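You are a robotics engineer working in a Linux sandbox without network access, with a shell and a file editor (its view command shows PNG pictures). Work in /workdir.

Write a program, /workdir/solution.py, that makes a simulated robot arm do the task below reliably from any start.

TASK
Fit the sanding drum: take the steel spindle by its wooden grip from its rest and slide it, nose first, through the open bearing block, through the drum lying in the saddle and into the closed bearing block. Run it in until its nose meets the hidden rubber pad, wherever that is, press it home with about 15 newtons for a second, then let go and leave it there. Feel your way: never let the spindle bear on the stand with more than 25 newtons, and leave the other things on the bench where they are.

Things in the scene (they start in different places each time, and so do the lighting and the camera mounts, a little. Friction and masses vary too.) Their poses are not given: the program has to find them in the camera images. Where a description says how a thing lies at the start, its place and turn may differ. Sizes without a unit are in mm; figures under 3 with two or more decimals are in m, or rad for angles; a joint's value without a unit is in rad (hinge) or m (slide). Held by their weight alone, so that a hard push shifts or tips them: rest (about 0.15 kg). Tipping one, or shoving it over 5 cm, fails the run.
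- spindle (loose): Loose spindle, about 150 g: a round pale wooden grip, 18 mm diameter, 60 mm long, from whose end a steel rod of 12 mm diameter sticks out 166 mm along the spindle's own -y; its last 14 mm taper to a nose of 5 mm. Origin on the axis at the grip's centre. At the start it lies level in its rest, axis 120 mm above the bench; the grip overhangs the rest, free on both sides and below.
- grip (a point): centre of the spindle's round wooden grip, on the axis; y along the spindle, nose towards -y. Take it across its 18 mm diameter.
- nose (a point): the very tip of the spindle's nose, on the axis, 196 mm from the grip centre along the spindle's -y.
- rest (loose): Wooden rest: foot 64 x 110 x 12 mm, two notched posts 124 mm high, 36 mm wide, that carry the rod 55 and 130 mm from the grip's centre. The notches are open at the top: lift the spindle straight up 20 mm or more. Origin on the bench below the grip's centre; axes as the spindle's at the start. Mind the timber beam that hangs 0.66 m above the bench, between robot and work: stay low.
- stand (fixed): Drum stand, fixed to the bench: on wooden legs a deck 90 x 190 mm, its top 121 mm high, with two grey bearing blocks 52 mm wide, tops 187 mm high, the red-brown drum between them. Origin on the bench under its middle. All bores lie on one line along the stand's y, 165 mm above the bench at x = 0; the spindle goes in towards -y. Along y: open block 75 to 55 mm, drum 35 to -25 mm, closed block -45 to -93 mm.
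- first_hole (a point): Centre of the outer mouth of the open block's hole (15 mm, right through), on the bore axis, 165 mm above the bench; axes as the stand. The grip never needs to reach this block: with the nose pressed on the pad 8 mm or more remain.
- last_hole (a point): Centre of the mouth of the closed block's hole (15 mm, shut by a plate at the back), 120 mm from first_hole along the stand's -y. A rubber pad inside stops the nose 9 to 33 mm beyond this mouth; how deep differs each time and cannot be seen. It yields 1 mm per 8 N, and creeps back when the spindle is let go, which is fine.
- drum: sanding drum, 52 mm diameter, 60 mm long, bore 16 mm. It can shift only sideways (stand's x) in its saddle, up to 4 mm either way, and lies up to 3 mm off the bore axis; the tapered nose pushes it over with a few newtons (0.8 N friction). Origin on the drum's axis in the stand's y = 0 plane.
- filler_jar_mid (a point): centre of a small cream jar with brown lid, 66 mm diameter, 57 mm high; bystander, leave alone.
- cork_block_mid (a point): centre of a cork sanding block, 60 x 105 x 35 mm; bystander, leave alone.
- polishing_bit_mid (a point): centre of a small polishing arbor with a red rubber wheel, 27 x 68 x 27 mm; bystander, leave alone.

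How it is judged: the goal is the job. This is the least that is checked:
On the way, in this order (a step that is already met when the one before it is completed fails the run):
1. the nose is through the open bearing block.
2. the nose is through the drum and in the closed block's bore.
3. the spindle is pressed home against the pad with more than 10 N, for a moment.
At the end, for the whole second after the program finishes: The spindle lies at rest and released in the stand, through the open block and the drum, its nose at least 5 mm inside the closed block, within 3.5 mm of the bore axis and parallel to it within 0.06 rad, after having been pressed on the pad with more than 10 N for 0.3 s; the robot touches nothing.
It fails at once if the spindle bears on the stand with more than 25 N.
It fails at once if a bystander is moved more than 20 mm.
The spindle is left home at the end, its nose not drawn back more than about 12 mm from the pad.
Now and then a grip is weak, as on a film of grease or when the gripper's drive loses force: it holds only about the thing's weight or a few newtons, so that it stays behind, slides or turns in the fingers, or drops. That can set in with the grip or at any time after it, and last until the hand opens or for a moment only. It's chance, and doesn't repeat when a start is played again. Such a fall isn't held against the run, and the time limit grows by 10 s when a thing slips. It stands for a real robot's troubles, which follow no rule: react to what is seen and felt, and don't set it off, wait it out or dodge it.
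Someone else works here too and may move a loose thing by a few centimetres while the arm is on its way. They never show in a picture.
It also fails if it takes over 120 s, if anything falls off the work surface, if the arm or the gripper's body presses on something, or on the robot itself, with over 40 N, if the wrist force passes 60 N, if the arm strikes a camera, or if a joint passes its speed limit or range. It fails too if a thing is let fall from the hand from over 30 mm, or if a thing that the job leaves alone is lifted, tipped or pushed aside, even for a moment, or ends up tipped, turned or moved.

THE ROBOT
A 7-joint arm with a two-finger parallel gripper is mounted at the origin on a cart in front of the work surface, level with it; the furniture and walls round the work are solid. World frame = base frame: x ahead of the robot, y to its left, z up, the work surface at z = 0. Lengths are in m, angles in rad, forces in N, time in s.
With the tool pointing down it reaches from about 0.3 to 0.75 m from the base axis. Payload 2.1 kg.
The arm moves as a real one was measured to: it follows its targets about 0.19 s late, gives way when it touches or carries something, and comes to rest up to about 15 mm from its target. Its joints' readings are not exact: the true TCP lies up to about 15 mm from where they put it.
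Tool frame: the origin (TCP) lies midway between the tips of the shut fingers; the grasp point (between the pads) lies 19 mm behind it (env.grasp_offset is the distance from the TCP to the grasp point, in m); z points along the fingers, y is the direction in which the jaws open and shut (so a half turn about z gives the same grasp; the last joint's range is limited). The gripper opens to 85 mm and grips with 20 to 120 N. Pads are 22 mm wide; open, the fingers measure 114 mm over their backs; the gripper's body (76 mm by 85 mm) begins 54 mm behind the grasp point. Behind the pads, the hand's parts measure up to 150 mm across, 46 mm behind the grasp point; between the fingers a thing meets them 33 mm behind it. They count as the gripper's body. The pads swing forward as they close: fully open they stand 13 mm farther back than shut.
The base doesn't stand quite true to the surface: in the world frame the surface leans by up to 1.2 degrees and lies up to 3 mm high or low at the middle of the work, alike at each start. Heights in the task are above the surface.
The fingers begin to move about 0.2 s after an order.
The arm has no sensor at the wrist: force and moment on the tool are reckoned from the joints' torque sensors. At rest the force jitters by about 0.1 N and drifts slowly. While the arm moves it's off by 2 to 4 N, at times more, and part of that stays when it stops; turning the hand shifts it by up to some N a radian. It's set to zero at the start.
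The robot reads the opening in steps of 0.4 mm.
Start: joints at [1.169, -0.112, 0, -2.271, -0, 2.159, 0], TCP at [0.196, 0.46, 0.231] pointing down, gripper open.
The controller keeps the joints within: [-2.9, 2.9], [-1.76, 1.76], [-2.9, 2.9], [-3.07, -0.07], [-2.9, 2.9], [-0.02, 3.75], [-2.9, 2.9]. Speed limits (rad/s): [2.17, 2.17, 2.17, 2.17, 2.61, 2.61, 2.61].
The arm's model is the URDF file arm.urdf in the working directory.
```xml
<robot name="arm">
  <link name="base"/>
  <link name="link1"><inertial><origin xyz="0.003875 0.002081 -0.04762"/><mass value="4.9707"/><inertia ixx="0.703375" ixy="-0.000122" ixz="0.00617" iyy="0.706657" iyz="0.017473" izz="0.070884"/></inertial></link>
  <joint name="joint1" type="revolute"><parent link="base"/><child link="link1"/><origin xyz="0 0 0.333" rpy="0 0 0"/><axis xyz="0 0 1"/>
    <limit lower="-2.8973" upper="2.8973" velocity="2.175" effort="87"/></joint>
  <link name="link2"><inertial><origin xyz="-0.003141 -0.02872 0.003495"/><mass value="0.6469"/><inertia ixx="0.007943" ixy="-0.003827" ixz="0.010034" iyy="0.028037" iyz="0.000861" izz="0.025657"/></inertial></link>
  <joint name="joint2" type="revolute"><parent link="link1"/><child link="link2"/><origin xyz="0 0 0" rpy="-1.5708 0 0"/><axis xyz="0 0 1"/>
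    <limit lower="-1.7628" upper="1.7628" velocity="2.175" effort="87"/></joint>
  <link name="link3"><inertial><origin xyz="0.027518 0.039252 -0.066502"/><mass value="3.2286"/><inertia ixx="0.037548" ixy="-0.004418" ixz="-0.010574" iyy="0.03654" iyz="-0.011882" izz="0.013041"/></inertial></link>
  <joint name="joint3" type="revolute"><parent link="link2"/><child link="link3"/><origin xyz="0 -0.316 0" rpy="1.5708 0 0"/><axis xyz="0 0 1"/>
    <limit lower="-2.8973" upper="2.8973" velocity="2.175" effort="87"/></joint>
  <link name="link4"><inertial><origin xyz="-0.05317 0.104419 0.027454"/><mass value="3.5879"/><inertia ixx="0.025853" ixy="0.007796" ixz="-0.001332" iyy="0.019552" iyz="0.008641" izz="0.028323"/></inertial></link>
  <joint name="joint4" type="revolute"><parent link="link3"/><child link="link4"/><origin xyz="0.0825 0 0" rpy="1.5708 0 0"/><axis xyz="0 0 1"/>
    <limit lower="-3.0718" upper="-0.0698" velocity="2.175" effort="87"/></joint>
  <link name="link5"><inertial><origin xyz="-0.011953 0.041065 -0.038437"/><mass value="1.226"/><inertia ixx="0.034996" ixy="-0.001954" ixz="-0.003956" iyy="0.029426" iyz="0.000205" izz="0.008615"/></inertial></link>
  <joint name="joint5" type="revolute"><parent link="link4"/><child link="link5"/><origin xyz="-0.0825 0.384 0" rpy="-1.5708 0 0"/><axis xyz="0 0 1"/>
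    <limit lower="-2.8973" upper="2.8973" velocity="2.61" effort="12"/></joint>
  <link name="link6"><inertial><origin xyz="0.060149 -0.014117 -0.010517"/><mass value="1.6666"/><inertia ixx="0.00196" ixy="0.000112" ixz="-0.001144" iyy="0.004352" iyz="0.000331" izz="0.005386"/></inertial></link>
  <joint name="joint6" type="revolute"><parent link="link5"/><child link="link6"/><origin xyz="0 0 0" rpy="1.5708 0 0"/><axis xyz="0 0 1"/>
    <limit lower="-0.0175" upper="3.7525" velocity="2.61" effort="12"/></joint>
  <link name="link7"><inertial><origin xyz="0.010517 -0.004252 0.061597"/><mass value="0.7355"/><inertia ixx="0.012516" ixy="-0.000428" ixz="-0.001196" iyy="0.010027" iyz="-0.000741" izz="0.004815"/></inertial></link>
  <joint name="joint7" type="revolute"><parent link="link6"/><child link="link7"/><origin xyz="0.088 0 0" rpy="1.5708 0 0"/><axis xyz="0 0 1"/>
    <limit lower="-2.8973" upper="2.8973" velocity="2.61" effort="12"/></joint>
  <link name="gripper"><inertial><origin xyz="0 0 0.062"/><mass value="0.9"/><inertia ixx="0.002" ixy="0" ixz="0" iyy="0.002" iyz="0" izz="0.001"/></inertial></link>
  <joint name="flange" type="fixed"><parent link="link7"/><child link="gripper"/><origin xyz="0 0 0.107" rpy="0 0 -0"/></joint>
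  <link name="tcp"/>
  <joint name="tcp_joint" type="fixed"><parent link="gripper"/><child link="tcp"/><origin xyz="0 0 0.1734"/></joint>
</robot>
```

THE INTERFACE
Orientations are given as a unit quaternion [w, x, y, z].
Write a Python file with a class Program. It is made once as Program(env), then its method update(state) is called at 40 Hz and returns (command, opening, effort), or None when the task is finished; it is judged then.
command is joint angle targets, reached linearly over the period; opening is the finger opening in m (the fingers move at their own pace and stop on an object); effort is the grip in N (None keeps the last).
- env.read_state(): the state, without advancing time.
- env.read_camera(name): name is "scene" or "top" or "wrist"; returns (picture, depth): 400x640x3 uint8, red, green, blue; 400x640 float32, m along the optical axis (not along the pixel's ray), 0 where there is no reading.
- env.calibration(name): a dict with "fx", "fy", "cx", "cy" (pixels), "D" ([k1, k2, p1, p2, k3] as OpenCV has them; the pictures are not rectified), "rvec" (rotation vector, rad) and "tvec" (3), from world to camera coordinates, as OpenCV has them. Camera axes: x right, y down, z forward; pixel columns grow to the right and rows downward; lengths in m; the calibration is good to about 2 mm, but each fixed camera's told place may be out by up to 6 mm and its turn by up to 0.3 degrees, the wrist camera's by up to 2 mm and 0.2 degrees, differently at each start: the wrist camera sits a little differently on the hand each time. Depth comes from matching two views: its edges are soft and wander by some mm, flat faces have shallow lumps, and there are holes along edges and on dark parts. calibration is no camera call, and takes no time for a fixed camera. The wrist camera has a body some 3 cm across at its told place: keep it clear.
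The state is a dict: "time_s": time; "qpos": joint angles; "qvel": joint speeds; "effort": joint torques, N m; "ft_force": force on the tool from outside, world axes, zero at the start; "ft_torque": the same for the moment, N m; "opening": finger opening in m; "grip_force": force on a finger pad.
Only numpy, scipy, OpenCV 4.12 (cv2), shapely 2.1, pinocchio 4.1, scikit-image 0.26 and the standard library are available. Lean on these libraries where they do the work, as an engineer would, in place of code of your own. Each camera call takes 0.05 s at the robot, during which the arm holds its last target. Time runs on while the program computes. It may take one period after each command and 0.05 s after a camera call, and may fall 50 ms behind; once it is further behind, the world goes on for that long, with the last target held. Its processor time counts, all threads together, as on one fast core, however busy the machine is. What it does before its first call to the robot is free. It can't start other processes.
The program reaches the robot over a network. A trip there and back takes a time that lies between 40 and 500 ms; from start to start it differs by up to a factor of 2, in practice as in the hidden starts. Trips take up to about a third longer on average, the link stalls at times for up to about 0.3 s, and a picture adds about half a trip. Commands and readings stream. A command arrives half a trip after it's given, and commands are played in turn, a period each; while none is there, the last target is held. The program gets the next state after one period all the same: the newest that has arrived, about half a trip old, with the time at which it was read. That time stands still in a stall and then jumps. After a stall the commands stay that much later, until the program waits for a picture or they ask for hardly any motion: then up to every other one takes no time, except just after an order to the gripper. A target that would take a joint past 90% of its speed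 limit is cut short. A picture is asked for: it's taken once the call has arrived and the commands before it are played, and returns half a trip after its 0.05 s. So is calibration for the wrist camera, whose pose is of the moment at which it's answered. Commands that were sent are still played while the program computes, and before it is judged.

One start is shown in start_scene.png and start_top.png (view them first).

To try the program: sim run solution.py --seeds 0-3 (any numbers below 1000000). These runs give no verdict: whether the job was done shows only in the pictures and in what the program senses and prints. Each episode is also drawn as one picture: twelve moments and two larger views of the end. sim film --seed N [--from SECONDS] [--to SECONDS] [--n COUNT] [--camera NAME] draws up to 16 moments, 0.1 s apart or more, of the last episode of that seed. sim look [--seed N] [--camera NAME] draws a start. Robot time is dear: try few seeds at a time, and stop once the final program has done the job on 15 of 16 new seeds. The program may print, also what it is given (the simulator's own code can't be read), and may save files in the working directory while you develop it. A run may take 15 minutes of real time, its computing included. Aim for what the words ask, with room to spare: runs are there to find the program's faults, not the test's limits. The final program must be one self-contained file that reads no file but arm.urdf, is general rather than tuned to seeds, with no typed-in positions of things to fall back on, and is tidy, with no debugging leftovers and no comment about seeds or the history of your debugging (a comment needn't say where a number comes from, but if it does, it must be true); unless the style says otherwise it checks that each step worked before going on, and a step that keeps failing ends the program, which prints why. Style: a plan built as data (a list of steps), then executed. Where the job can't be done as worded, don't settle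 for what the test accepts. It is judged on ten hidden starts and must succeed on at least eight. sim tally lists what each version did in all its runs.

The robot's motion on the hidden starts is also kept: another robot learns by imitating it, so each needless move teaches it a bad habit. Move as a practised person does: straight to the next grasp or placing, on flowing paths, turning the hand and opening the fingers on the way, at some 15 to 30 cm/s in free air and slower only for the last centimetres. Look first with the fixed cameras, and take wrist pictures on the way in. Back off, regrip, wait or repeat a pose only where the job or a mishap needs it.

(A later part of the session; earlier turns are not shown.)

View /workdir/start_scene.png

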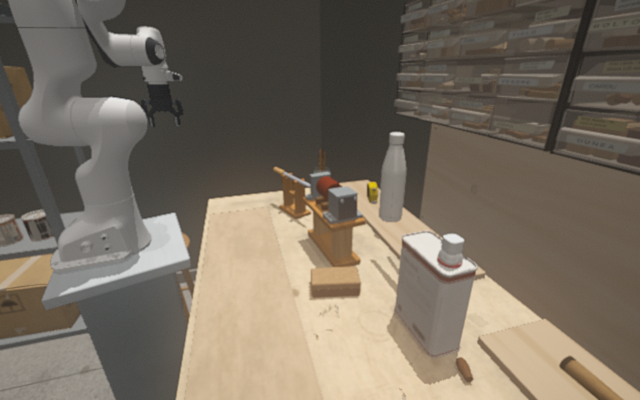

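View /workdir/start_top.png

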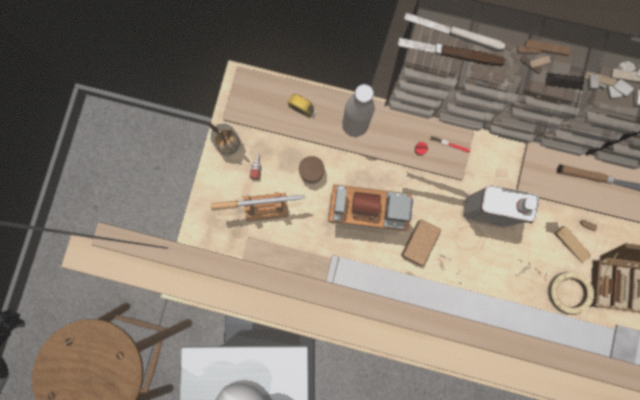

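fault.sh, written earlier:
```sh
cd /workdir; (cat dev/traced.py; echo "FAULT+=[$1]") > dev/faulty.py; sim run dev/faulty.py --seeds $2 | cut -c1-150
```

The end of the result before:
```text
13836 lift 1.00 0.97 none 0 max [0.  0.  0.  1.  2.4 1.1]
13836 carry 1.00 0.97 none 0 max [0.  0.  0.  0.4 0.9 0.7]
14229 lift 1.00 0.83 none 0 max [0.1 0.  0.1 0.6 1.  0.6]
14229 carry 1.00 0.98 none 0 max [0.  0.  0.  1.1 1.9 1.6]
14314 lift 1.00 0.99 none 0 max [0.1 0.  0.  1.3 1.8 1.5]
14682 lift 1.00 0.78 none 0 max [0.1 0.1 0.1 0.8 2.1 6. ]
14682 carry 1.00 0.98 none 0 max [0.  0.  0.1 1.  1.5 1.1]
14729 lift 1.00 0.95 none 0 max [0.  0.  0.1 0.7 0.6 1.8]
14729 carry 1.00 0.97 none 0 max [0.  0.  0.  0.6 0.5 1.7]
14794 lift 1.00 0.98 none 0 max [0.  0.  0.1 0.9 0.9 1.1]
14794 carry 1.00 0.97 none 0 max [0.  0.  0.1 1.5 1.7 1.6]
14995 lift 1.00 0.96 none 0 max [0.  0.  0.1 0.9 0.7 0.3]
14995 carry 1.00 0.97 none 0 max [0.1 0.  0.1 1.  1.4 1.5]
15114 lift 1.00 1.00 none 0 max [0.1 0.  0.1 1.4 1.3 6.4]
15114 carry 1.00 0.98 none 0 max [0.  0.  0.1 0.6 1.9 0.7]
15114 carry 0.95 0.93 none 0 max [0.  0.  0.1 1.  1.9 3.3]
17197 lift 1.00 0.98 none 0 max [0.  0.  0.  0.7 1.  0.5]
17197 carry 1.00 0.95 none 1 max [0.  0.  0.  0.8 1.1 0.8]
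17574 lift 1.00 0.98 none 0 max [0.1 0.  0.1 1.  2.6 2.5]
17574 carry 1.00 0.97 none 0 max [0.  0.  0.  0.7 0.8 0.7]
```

```bash
cd /workdir; sh dev/fault.sh "('carry',0.7,400,0.0179)" 2;  sh dev/fault.sh "('carry',0.8,400,0.021)" 6
```

```text
seed 2: ran (32.13 s, 1.23 s of it while the program computed)
  peaks (forces smoothed over 0.04 s; joint_speed as a share of its limit): {'wrist_N': 16.5, 'joint_speed': 0.34}
  printed:
    0.00 survey 
    0.67 approach 
    3.41 grasp shift [-0.9 -2.9  3.4] at [538.3  63.  123.4] yaw 0.31
    4.92 lift nose [179.3 131.4 -42.8] axis [-304.3    0.     6.1] hold [  -1.9    1.3  -15.1  342.5   -1.6 -939.5]
    5.74 carry nose [169.  132.3 -14.2] axis [-315.7    0.    -1.8] hold [  -1.2   -0.3  -13.8  339.8    3.4 -940.5]
    Trouble in sight: the spindle has turned in the fingers.
    7.30 set_down nose [-3.1 22.9  1.3] axis [-3.6  0.   1.1] hold [  -1.2   -0.3  -13.8  339.8    3.4 -940.5]
      fault over 10.975 0.018003 1.2097780220210552
    11.90 grasp shift [ -50.7   62.1 -106.7] at [488.5 127.9  13.3] yaw -0.02
    13.22 lift nose [  53.9  183.9 -158.9] axis [-2.5  0.  18.5] hold [   2.9    0.1   -2.4  868.3   -1.1 -496. ]
    Trouble in lift: the spindle has left the fingers.
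    14.79 set_down 
    15.35 approach 
    16.38 grasp shift [ -50.    61.9 -106.5] at [489.2 127.7  13.5] yaw -0.03
    17.92 lift nose [  53.2  183.7 -158.7] axis [ 4.7  0.  18.1] hold [   2.5   -1.5   -2.1  867.3   -0.2 -497.7]
    19.62 carry nose [ 51.6 186.9 -20.7] axis [10.3  0.  37.8] hold [   3.6   -0.8   -2.2  859.9    6.  -510.5]
    21.79 sight nose [  3.5 -54.1  52.1] axis [-9.6  0.  11.5] hold [   3.6   -0.6   -2.3  859.8   10.  -510.6]
    22.85 insert nose [ 1.9 30.1  8.4] axis [-2.3  0.  -5.4] hold [   3.6   -0.6   -2.3  859.8   10.  -510.6]
    27.34 press nose [   0.9 -152.1   -1. ] axis [0.3 0.  0.3] hold [   3.6   -0.6   -2.3  859.8   10.  -510.6]
    Pressed home with 15.2 to 16.1 N, 33.9 mm inside the closed block.
    28.92 release nose [   1.  -154.1    1.7] axis [  2.9   0.  -17.6] hold [   3.7   -0.6   -2.5  868.2   12.9 -496. ]
    30.33 inspect 
    Left 31.1 mm inside the closed block.
    30.63  
    data/run_13836.pkl
seed 2 drawn, picture: /workdir/pics/film_26_2.png
1 run
seed 6: ran (28.44 s, 1.39 s of it while the program computed)
  peaks (forces smoothed over 0.04 s; joint_speed as a share of its limit): {'wrist_N': 34.8, 'joint_speed': 0.54}
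  printed:
    0.00 survey 
    0.95 approach 
    4.00 grasp shift [3.1 4.5 6.5] at [515.4  47.4 126.5] yaw -0.21
    5.59 lift nose [ 40.3 118.8 -40.2] axis [206.4   0.    8.3] hold [  -0.9   -0.2  -14.8  345.4   -0.6 -938.5]
    6.61 carry nose [ 17.6 117.8 -14.9] axis [159.4   0.   -0.4] hold [  -0.3   -0.6  -14.1  343.2    2.9 -939.3]
    8.11 insert nose [-2.6 22.1  1.6] axis [0.8 0.  2.1] hold [  -0.2   -0.6  -14.1  342.6    2.6 -939.5]
    Trouble in press: the hand slides on along the grip.
    14.15 set_down nose [   0.6 -173.6    6.4] axis [  0.9   0.  -16. ] hold [  -0.2   -0.6  -14.1  342.6    2.6 -939.5]
      fault over 19.4833 0.020827000000000002 0.0
    Trouble in set_down: the hand has run into something.
    21.71 approach 
    Trouble in approach: the wrist camera doesn't show the spindle.
    23.31 search 
    Trouble in search: the hand has no room at the grip.
    Giving up, search keeps failing: the hand has no room at the grip.
    26.73  
    data/run_17574.pkl
seed 6 drawn, picture: /workdir/pics/film_27_6.png
1 run
```

```bash
cd /workdir; python dev/show.py 17574; cp pics/w.png pics/w0.png;  python dev/show.py 13836; sim film --seed 6 --from 17 --to 25 --n 12 --camera top; sim film --seed 2 --from 7 --to 22 --n 16 --camera top
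```

View /workdir/pics/w0.png

View /workdir/pics/film_27_6.png

View /workdir/pics/p.png

```text
approach 4.0 stand [ 447.6 -333.6    3.7] [  8.6 -13.1 -64.4] 0.96 0.83 sp 0.93 0.93 grip [ 44.7 385.7 118.8] nose [ 16.4 191.7 119.3]
lift 6.6083 stand [ 444.8 -334.9    3.7] [  6.5  -7.1 -54.9] 1.00 0.98 sp 0.90 0.97 grip [ 48.6 386.3 150.1] nose [ 17.5 192.8 150.1]
carry 8.1083 stand [ 446.  -332.     1.1] [  8.8  -5.1 -51.2] 1.00 0.97 sp 0.87 0.98 grip [ -2.6 293.1 166.9] nose [ -2.6  97.1 166.5]
insert 14.15 stand [ 441.2 -332.9   -0.5] [  9.6  -2.8 -58. ] 0.83 0.99
set_down 17.7 stand [ 444.6 -332.3    0.2] [ 11.3  -5.4 -56. ] 1.00 0.98 sp 0.90 0.86 grip [-15.8  64.7   5.1] nose [-20.1 260.6   7.5]
approach 23.3083 stand [ 446.  -331.9   -4.9] [ 31.5 -19.6 -50.7] 0.00 0.00
search 25.3 stand [ 447.3 -334.5    3.1] [  6.6 -15.5 -44.5] 0.50 0.00 sp 0.97 0.98 grip [-16.8 291.9   9.6] nose [-16.3  96.    4.4]
search 26.725 stand [ 446.4 -332.6    1.8] [ 10.3 -15.1 -77.8] 0.83 0.00 sp 0.95 0.99 grip [-25.9 291.3   8.8] nose [-18.   95.5   5. ]
approach 3.4083 stand [ 427.6 -324.7   -2.4] [ 14.9 -14.1 -16.7] 1.00 0.97 sp 0.93 0.88 grip [106.  391.2 118.4] nose [168.5 205.4 119.2]
lift 5.7417 stand [ 422.8 -326.4   -2.6] [ 14.2  -5.  -24. ] 1.00 0.92 sp 0.97 0.96 grip [105.6 393.7 150.8] nose [168.4 208.  151. ]
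carry 7.3 stand [ 424.6 -325.5   -1.7] [ 10.6  -8.1 -23.4] 1.00 0.98
set_down 11.9 stand [ 424.6 -325.4   -1.7] [ 10.7  -8.  -23.5] 0.00 0.00 sp 1.00 0.99 grip [ 53.4 454.9   9.7] nose [ 53.9 258.9   6.2]
lift 14.7917 stand [ 424.5 -325.5    1. ] [  5.4 -10.1 -23.5] 0.00 0.00 sp 1.00 0.98 grip [ 54.9 453.7   9.9] nose [ 53.9 257.8   5. ]
approach 16.3833 stand [ 424.6 -325.4   -1.7] [ 10.7  -8.  -23.5] 0.00 0.00 sp 1.00 1.00 grip [ 54.1 454.6   9.9] nose [ 53.2 258.7   6.3]
lift 19.625 stand [ 424.5 -325.5    1.1] [  4.7 -11.8 -23.5] 0.00 0.00 sp 1.00 0.90 grip [ 54.2 456.9 151.4] nose [ 52.2 261.1 142.9]
carry 21.7917 stand [ 422.4 -330.7    1. ] [  2.9 -14.8 -33.9] 0.88 1.00 sp 1.00 0.88 grip [  1.6 216.9 219.6] nose [  3.6  20.9 217.2]
press 28.1583 stand [ 420.5 -331.9    0.9] [ -1.5  -9.5 -30.6] 1.00 0.97 sp 1.00 0.91 grip [  1.6 117.1 163.4] nose [  0.9 -78.9 166.2]
inspect 30.6333 stand [ 421.7 -332.1    1.6] [  0.9 -13.3 -34.8] 0.96 0.98 sp 1.00 0.91 grip [  0.5 119.9 163.3] nose [  1.  -76.1 164.5]
picture: /workdir/pics/part_1_6.png
picture: /workdir/pics/part_2_2.png
```

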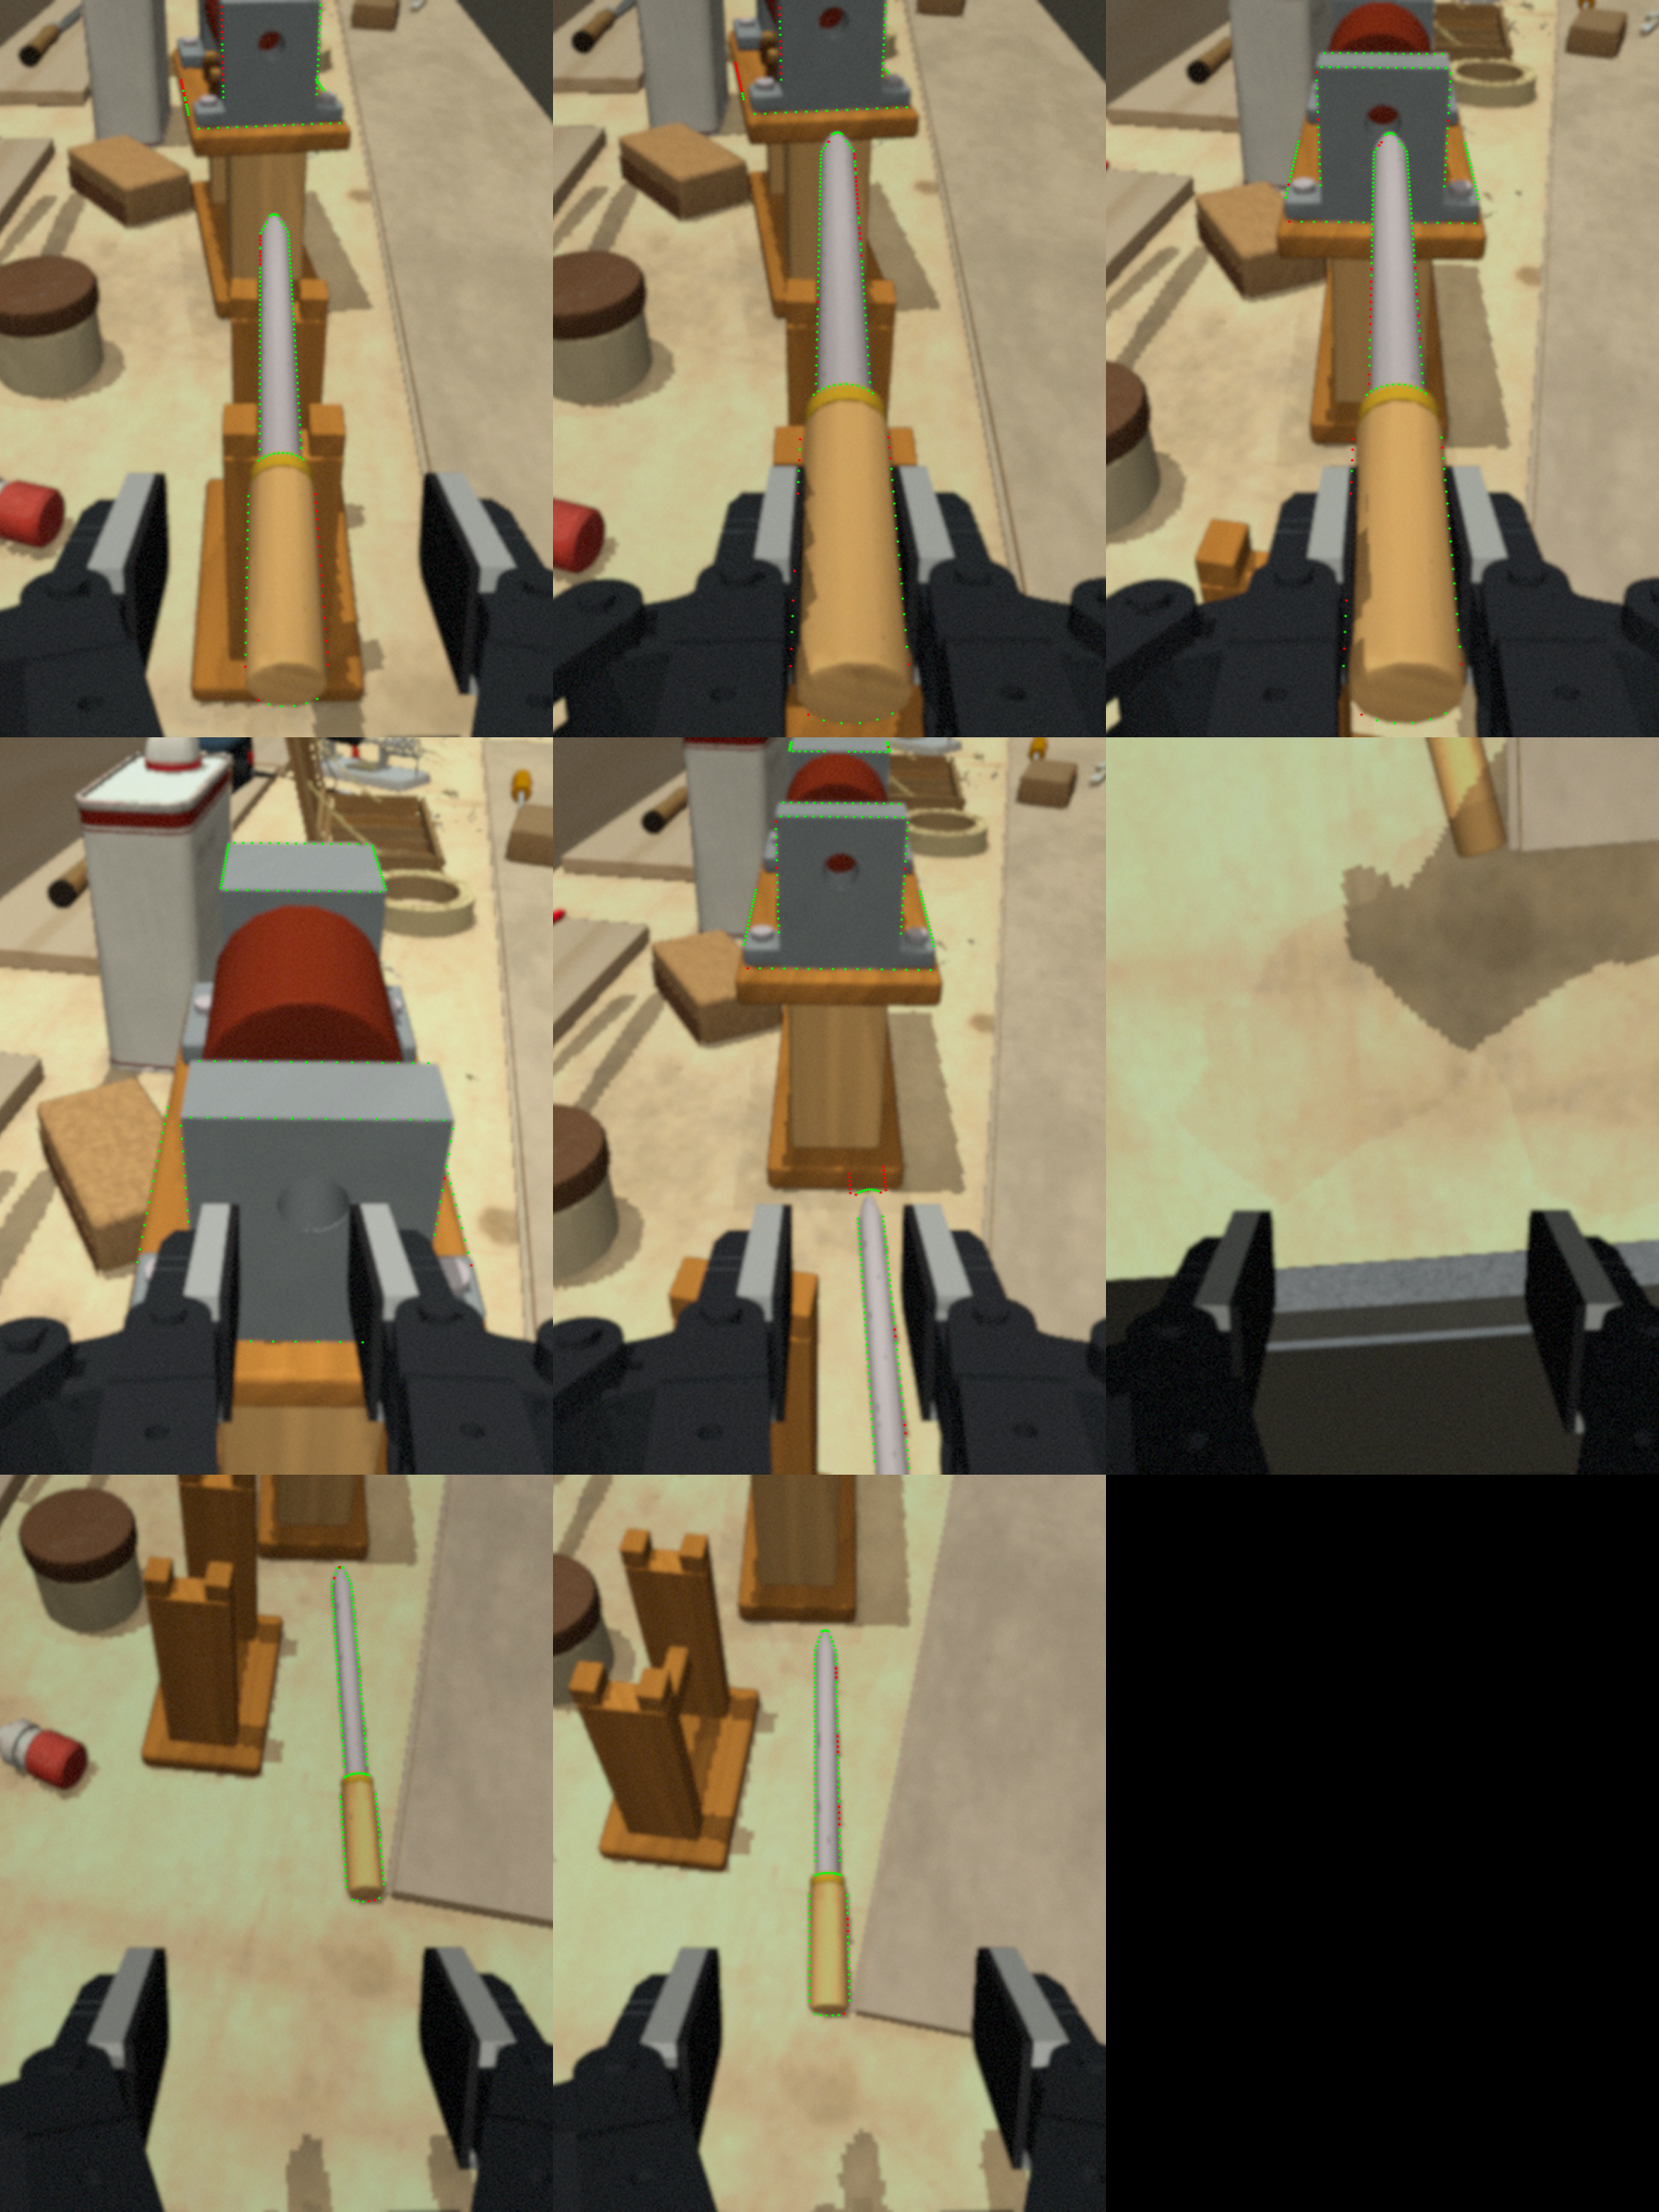

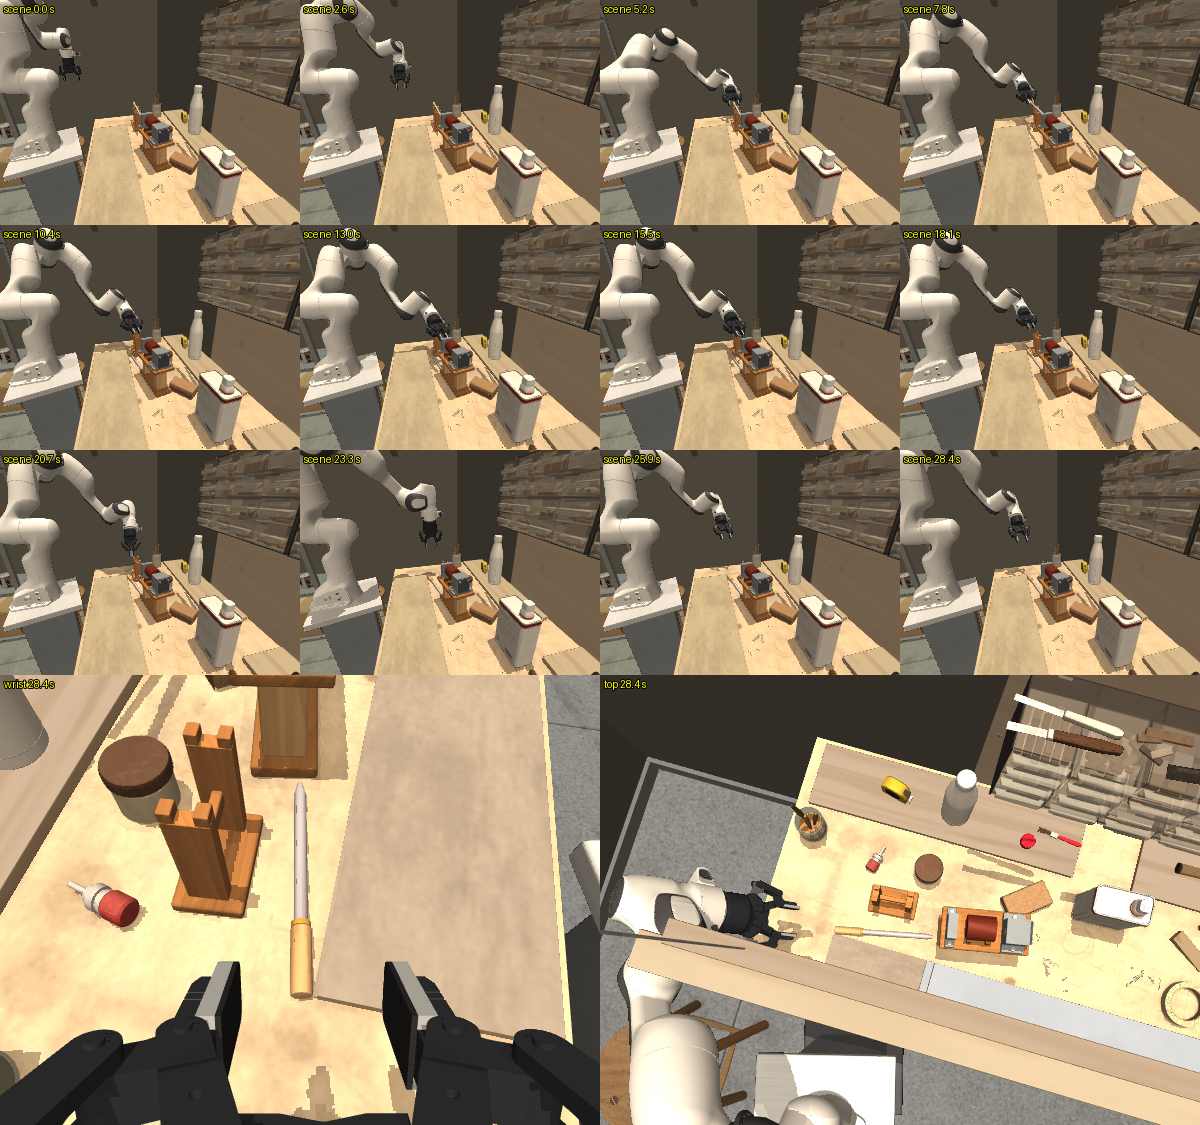

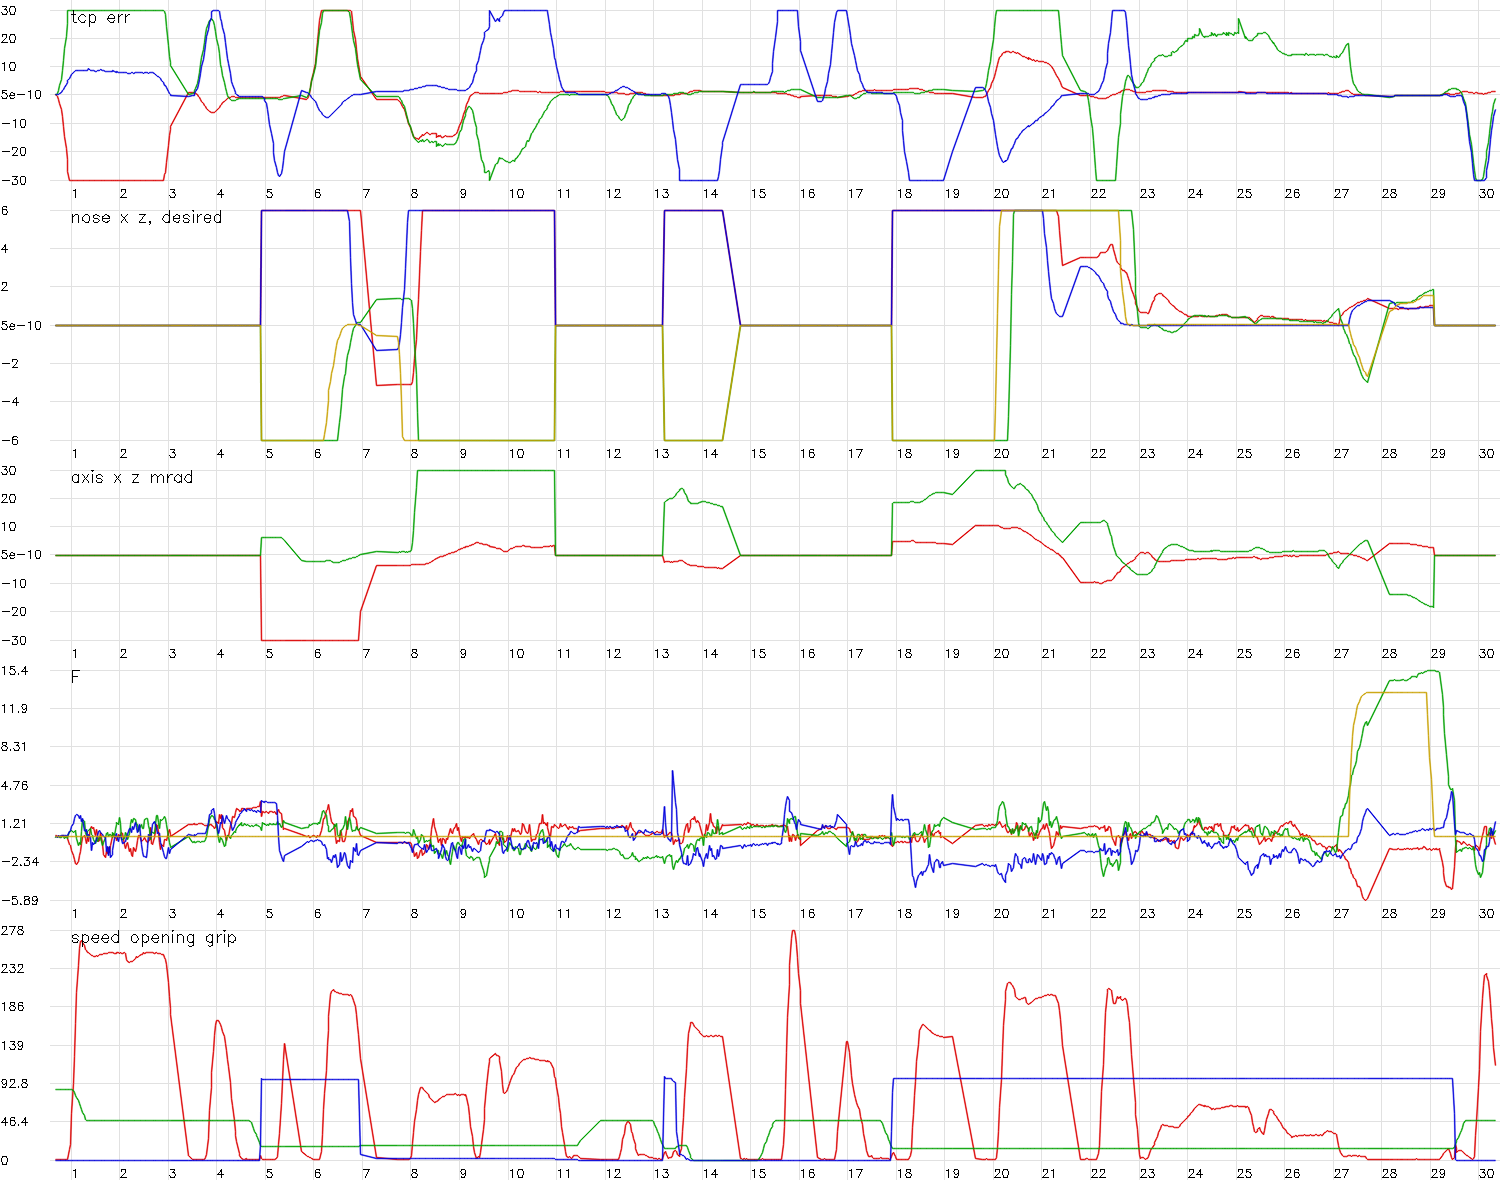

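```bash
cd /workdir; cat > dev/gap.py <<'E'
import sys,pickle,glob
src=open('dev/beam.py').read(); exec(src.split('def ik3')[0]); np.set_printoptions(precision=2)
for k in sys.argv[1:]:
    L=pickle.load(open(k,'rb'))['log']; g=np.array([gap(l['st']['qpos']) for l in L]); i=g.argmin(); F=np.array([np.linalg.norm(l['st']['ft_force']) for l in L]); j=F.argmax()
    print(k,'gap %.0f at %.1f %s'%(g[i]*1e3,L[i]['st']['time_s'],L[i]['tag']),L[i]['st']['qpos'],'| F',L[j]['st']['ft_force'],L[j]['st']['time_s'],'gap %.0f'%(g[j]*1e3))
    if len(sys.argv)==2:
        for l,x in list(zip(L,g))[::6]:
            if 18<l['st']['time_s']<24: print('%.2f'%l['st']['time_s'],l['st']['qpos'],l['st']['ft_force'],l['st']['ft_torque'],'%.0f'%(x*1e3))
E
python dev/gap.py data/run_*.pkl; python dev/gap.py data/run_17574.pkl; python - <<'E'
import pickle
L=pickle.load(open('data/run_14314.pkl','rb'))['log']
print([(round(l['st']['time_s'],2),round(l['st']['opening']*1e3,1),round(l['st']['grip_force'])) for l in L[-30:]])
E
```

View /workdir/pics/part_1_6.png

```text
data/run_13836.pkl gap 33 at 20.9 carry [ 1.25 -0.22 -0.98 -2.37 -0.72  1.95 -0.88] | F [-1.15 15.41  0.74] 28.9917 gap 51
data/run_14229.pkl gap 90 at 2.9 approach [ 1.16  0.45 -0.53 -1.78 -0.25  1.57 -0.61] | F [-0.56 16.09 -1.5 ] 14.3417 gap 129
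data/run_14314.pkl gap 71 at 5.0 grasp [ 0.81  0.59 -0.38 -1.92 -0.91  1.76 -0.7 ] | F [-3.82 -3.29 -6.71] 6.3 gap 76
data/run_14682.pkl gap 102 at 15.0 inspect [ 1.45  0.42 -1.12 -2.34 -0.84  1.92 -0.75] | F [ 2.29 20.26  1.75] 13.8833 gap 107
data/run_14729.pkl gap 128 at 13.6 release [ 1.39  0.69 -1.03 -1.99 -0.53  1.81 -0.95] | F [ 2.86 18.2  -5.87] 12.4667 gap 139
data/run_14794.pkl gap 116 at 2.6 approach [ 1.27  0.4  -0.54 -1.84 -0.24  1.55 -0.53] | F [-1.24 17.18 -4.39] 13.5667 gap 125
data/run_14995.pkl gap 57 at 13.3 press [ 0.78  0.35 -0.41 -2.24 -0.99  1.78 -0.6 ] | F [ 1.92 20.5  -0.83] 13.8667 gap 57
data/run_15114.pkl gap 126 at 2.2 approach [ 1.31  0.27 -0.51 -2.   -0.29  1.62 -0.48] | F [2.07 7.32 3.81] 3.9167 gap 173
data/run_17197.pkl gap 74 at 14.2 release [ 1.22  0.54 -1.12 -2.24 -0.8   2.02 -0.84] | F [ 2.48 18.04 -2.63] 13.0417 gap 76
data/run_17574.pkl gap 23 at 24.3 search [ 1.17 -0.1  -0.97 -2.3  -0.33  2.17 -0.92] | F [-9.87  2.07 32.6 ] 21.0417 gap 60
data/run_17574.pkl gap 23 at 24.3 search [ 1.17 -0.1  -0.97 -2.3  -0.33  2.17 -0.92] | F [-9.87  2.07 32.6 ] 21.0417 gap 60
18.13 [ 1.41  0.61 -1.04 -2.25 -0.62  1.94 -0.79] [-1.86 -2.68 -2.53] [ 2.41  0.12 -0.71] 134
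18.29 [ 1.41  0.61 -1.04 -2.25 -0.62  1.94 -0.79] [-1.77 -2.75 -2.61] [ 2.4   0.1  -0.71] 134
18.44 [ 1.41  0.61 -1.05 -2.25 -0.62  1.94 -0.79] [-2.01 -2.64 -3.24] [ 2.44  0.15 -0.72] 133
18.59 [ 1.4   0.58 -1.06 -2.25 -0.6   1.95 -0.8 ] [-1.84 -2.63 -2.49] [ 2.33  0.04 -0.75] 122
18.74 [ 1.39  0.51 -1.07 -2.26 -0.57  1.97 -0.81] [-1.62 -2.75 -2.71] [ 2.3   0.11 -0.66] 106
18.89 [ 1.38  0.45 -1.09 -2.26 -0.55  1.98 -0.82] [-1.92 -2.98 -3.33] [ 2.31  0.11 -0.72] 91
19.02 [ 1.37  0.4  -1.11 -2.26 -0.52  1.99 -0.83] [-2.11 -2.11 -2.63] [ 2.06  0.04 -0.67] 80
19.19 [ 1.35  0.34 -1.13 -2.27 -0.49  2.01 -0.84] [-0.85 -0.93 -2.07] [ 1.82 -0.06 -0.27] 68
19.32 [ 1.34  0.3  -1.14 -2.27 -0.47  2.02 -0.85] [-0.09 -0.59 -1.63] [ 1.58 -0.14 -0.09] 58
19.48 [ 1.33  0.24 -1.16 -2.27 -0.43  2.04 -0.86] [-0.75 -1.35 -1.23] [ 1.34 -0.16 -0.32] 47
19.62 [ 1.32  0.18 -1.17 -2.28 -0.41  2.05 -0.87] [-0.57 -1.59 -1.36] [ 1.23 -0.14 -0.28] 38
19.79 [ 1.3   0.14 -1.18 -2.29 -0.38  2.06 -0.88] [-0.42 -2.33 -0.04] [ 0.79 -0.24 -0.21] 32
19.94 [ 1.3   0.14 -1.18 -2.29 -0.38  2.07 -0.88] [-0.65 -1.61 -0.  ] [ 0.76 -0.28 -0.21] 32
20.09 [ 1.3   0.16 -1.17 -2.28 -0.35  2.07 -0.89] [-1.4  -1.74  0.68] [ 0.69 -0.19 -0.27] 35
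20.15 [ 1.29  0.19 -1.15 -2.27 -0.33  2.08 -0.9 ] [-0.87 -0.33  0.94] [ 0.72 -0.26 -0.18] 38
20.37 [ 1.26  0.29 -1.09 -2.24 -0.24  2.11 -0.92] [-2.11 -1.36 -0.36] [ 0.84 -0.15 -0.57] 49
20.54 [ 1.23  0.35 -1.05 -2.22 -0.19  2.12 -0.93] [-2.64 -1.57  0.58] [ 0.69 -0.13 -0.73] 55
20.68 [ 1.22  0.38 -1.03 -2.22 -0.17  2.13 -0.94] [-2.32 -2.43  0.1 ] [ 0.72 -0.1  -0.56] 58
20.84 [ 1.2   0.4  -1.01 -2.19 -0.15  2.13 -0.94] [-8.35 -1.88 21.51] [-2.07  2.29 -1.43] 59
20.98 [ 1.19  0.42 -0.98 -2.16 -0.12  2.12 -0.94] [-10.66   1.27  30.93] [-2.53  3.16 -1.9 ] 59
21.12 [ 1.18  0.43 -0.95 -2.14 -0.09  2.12 -0.94] [-3.07  3.73 26.82] [-1.02  1.46 -1.04] 61
21.27 [ 1.15  0.47 -0.9  -2.12 -0.05  2.15 -0.94] [0.06 1.89 4.63] [ 0.62 -0.33 -0.22] 69
21.43 [ 1.12  0.56 -0.86 -2.13 -0.02  2.2  -0.94] [-3.91  2.05 -6.78] [ 1.52  0.06 -0.68] 82
21.57 [ 1.16  0.54 -0.95 -2.14 -0.07  2.18 -0.95] [-0.87 -1.51 -1.48] [ 1.15 -0.1  -0.21] 77
21.74 [ 1.17  0.47 -1.   -2.15 -0.1   2.16 -0.97] [-0.89 -1.79  1.04] [ 0.86 -0.16 -0.28] 63
21.89 [ 1.17  0.44 -1.   -2.16 -0.1   2.16 -0.97] [-0.46 -1.13 -0.75] [ 1.06 -0.16 -0.15] 59
22.03 [ 1.18  0.44 -1.   -2.17 -0.1   2.16 -0.97] [-0.33 -0.56 -1.21] [ 1.05 -0.19 -0.1 ] 60
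22.19 [ 1.18  0.43 -1.   -2.17 -0.1   2.16 -0.97] [-0.06  1.08 -1.67] [ 1.11 -0.3  -0.15] 60
22.34 [ 1.2   0.36 -1.04 -2.22 -0.11  2.18 -0.97] [-2.26  1.15 -2.22] [ 1.18 -0.01 -0.44] 52
22.49 [ 1.22  0.2  -1.09 -2.28 -0.14  2.24 -0.99] [-2.47 -0.15 -1.93] [ 0.92  0.27 -0.56] 40
22.64 [ 1.21  0.03 -1.12 -2.34 -0.16  2.29 -1.02] [-1.21  0.72 -2.74] [ 0.88  0.37 -0.16] 29
23.31 [ 1.16 -0.26 -1.17 -2.45 -0.12  2.41 -1.14] [-1.18 -0.92  0.92] [-0.57  0.22 -0.23] 34
23.55 [ 1.16 -0.26 -1.17 -2.45 -0.12  2.41 -1.14] [-1.19 -0.88  1.03] [-0.57  0.24 -0.24] 34
23.70 [ 1.16 -0.26 -1.17 -2.45 -0.12  2.41 -1.14] [-1.13 -0.83  1.04] [-0.59  0.21 -0.23] 34
23.85 [ 1.16 -0.26 -1.17 -2.45 -0.12  2.41 -1.14] [-1.43 -2.11  0.36] [-0.64  0.28 -0.21] 34
[(5.57, 48.0, 0), (5.6, 47.3, 0), (5.62, 44.5, 0), (5.65, 40.9, 0), (5.67, 37.1, 0), (5.69, 34.6, 0), (5.72, 31.1, 0), (5.76, 24.7, 0), (5.78, 20.8, 0), (5.81, 17.3, 19), (5.83, 15.9, 97), (5.86, 15.9, 97), (5.88, 15.9, 97), (5.89, 15.9, 97), (5.92, 15.9, 97), (5.96, 15.9, 97), (5.97, 15.9, 97), (6.0, 15.9, 97), (6.03, 15.9, 97), (6.05, 15.9, 97), (6.07, 15.9, 97), (6.08, 16.6, 52), (6.11, 17.3, 23), (6.15, 17.6, 8), (6.18, 17.6, 6), (6.21, 17.6, 6), (6.22, 17.6, 6), (6.23, 17.6, 5), (6.26, 17.6, 5), (6.3, 17.6, 5)]
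```

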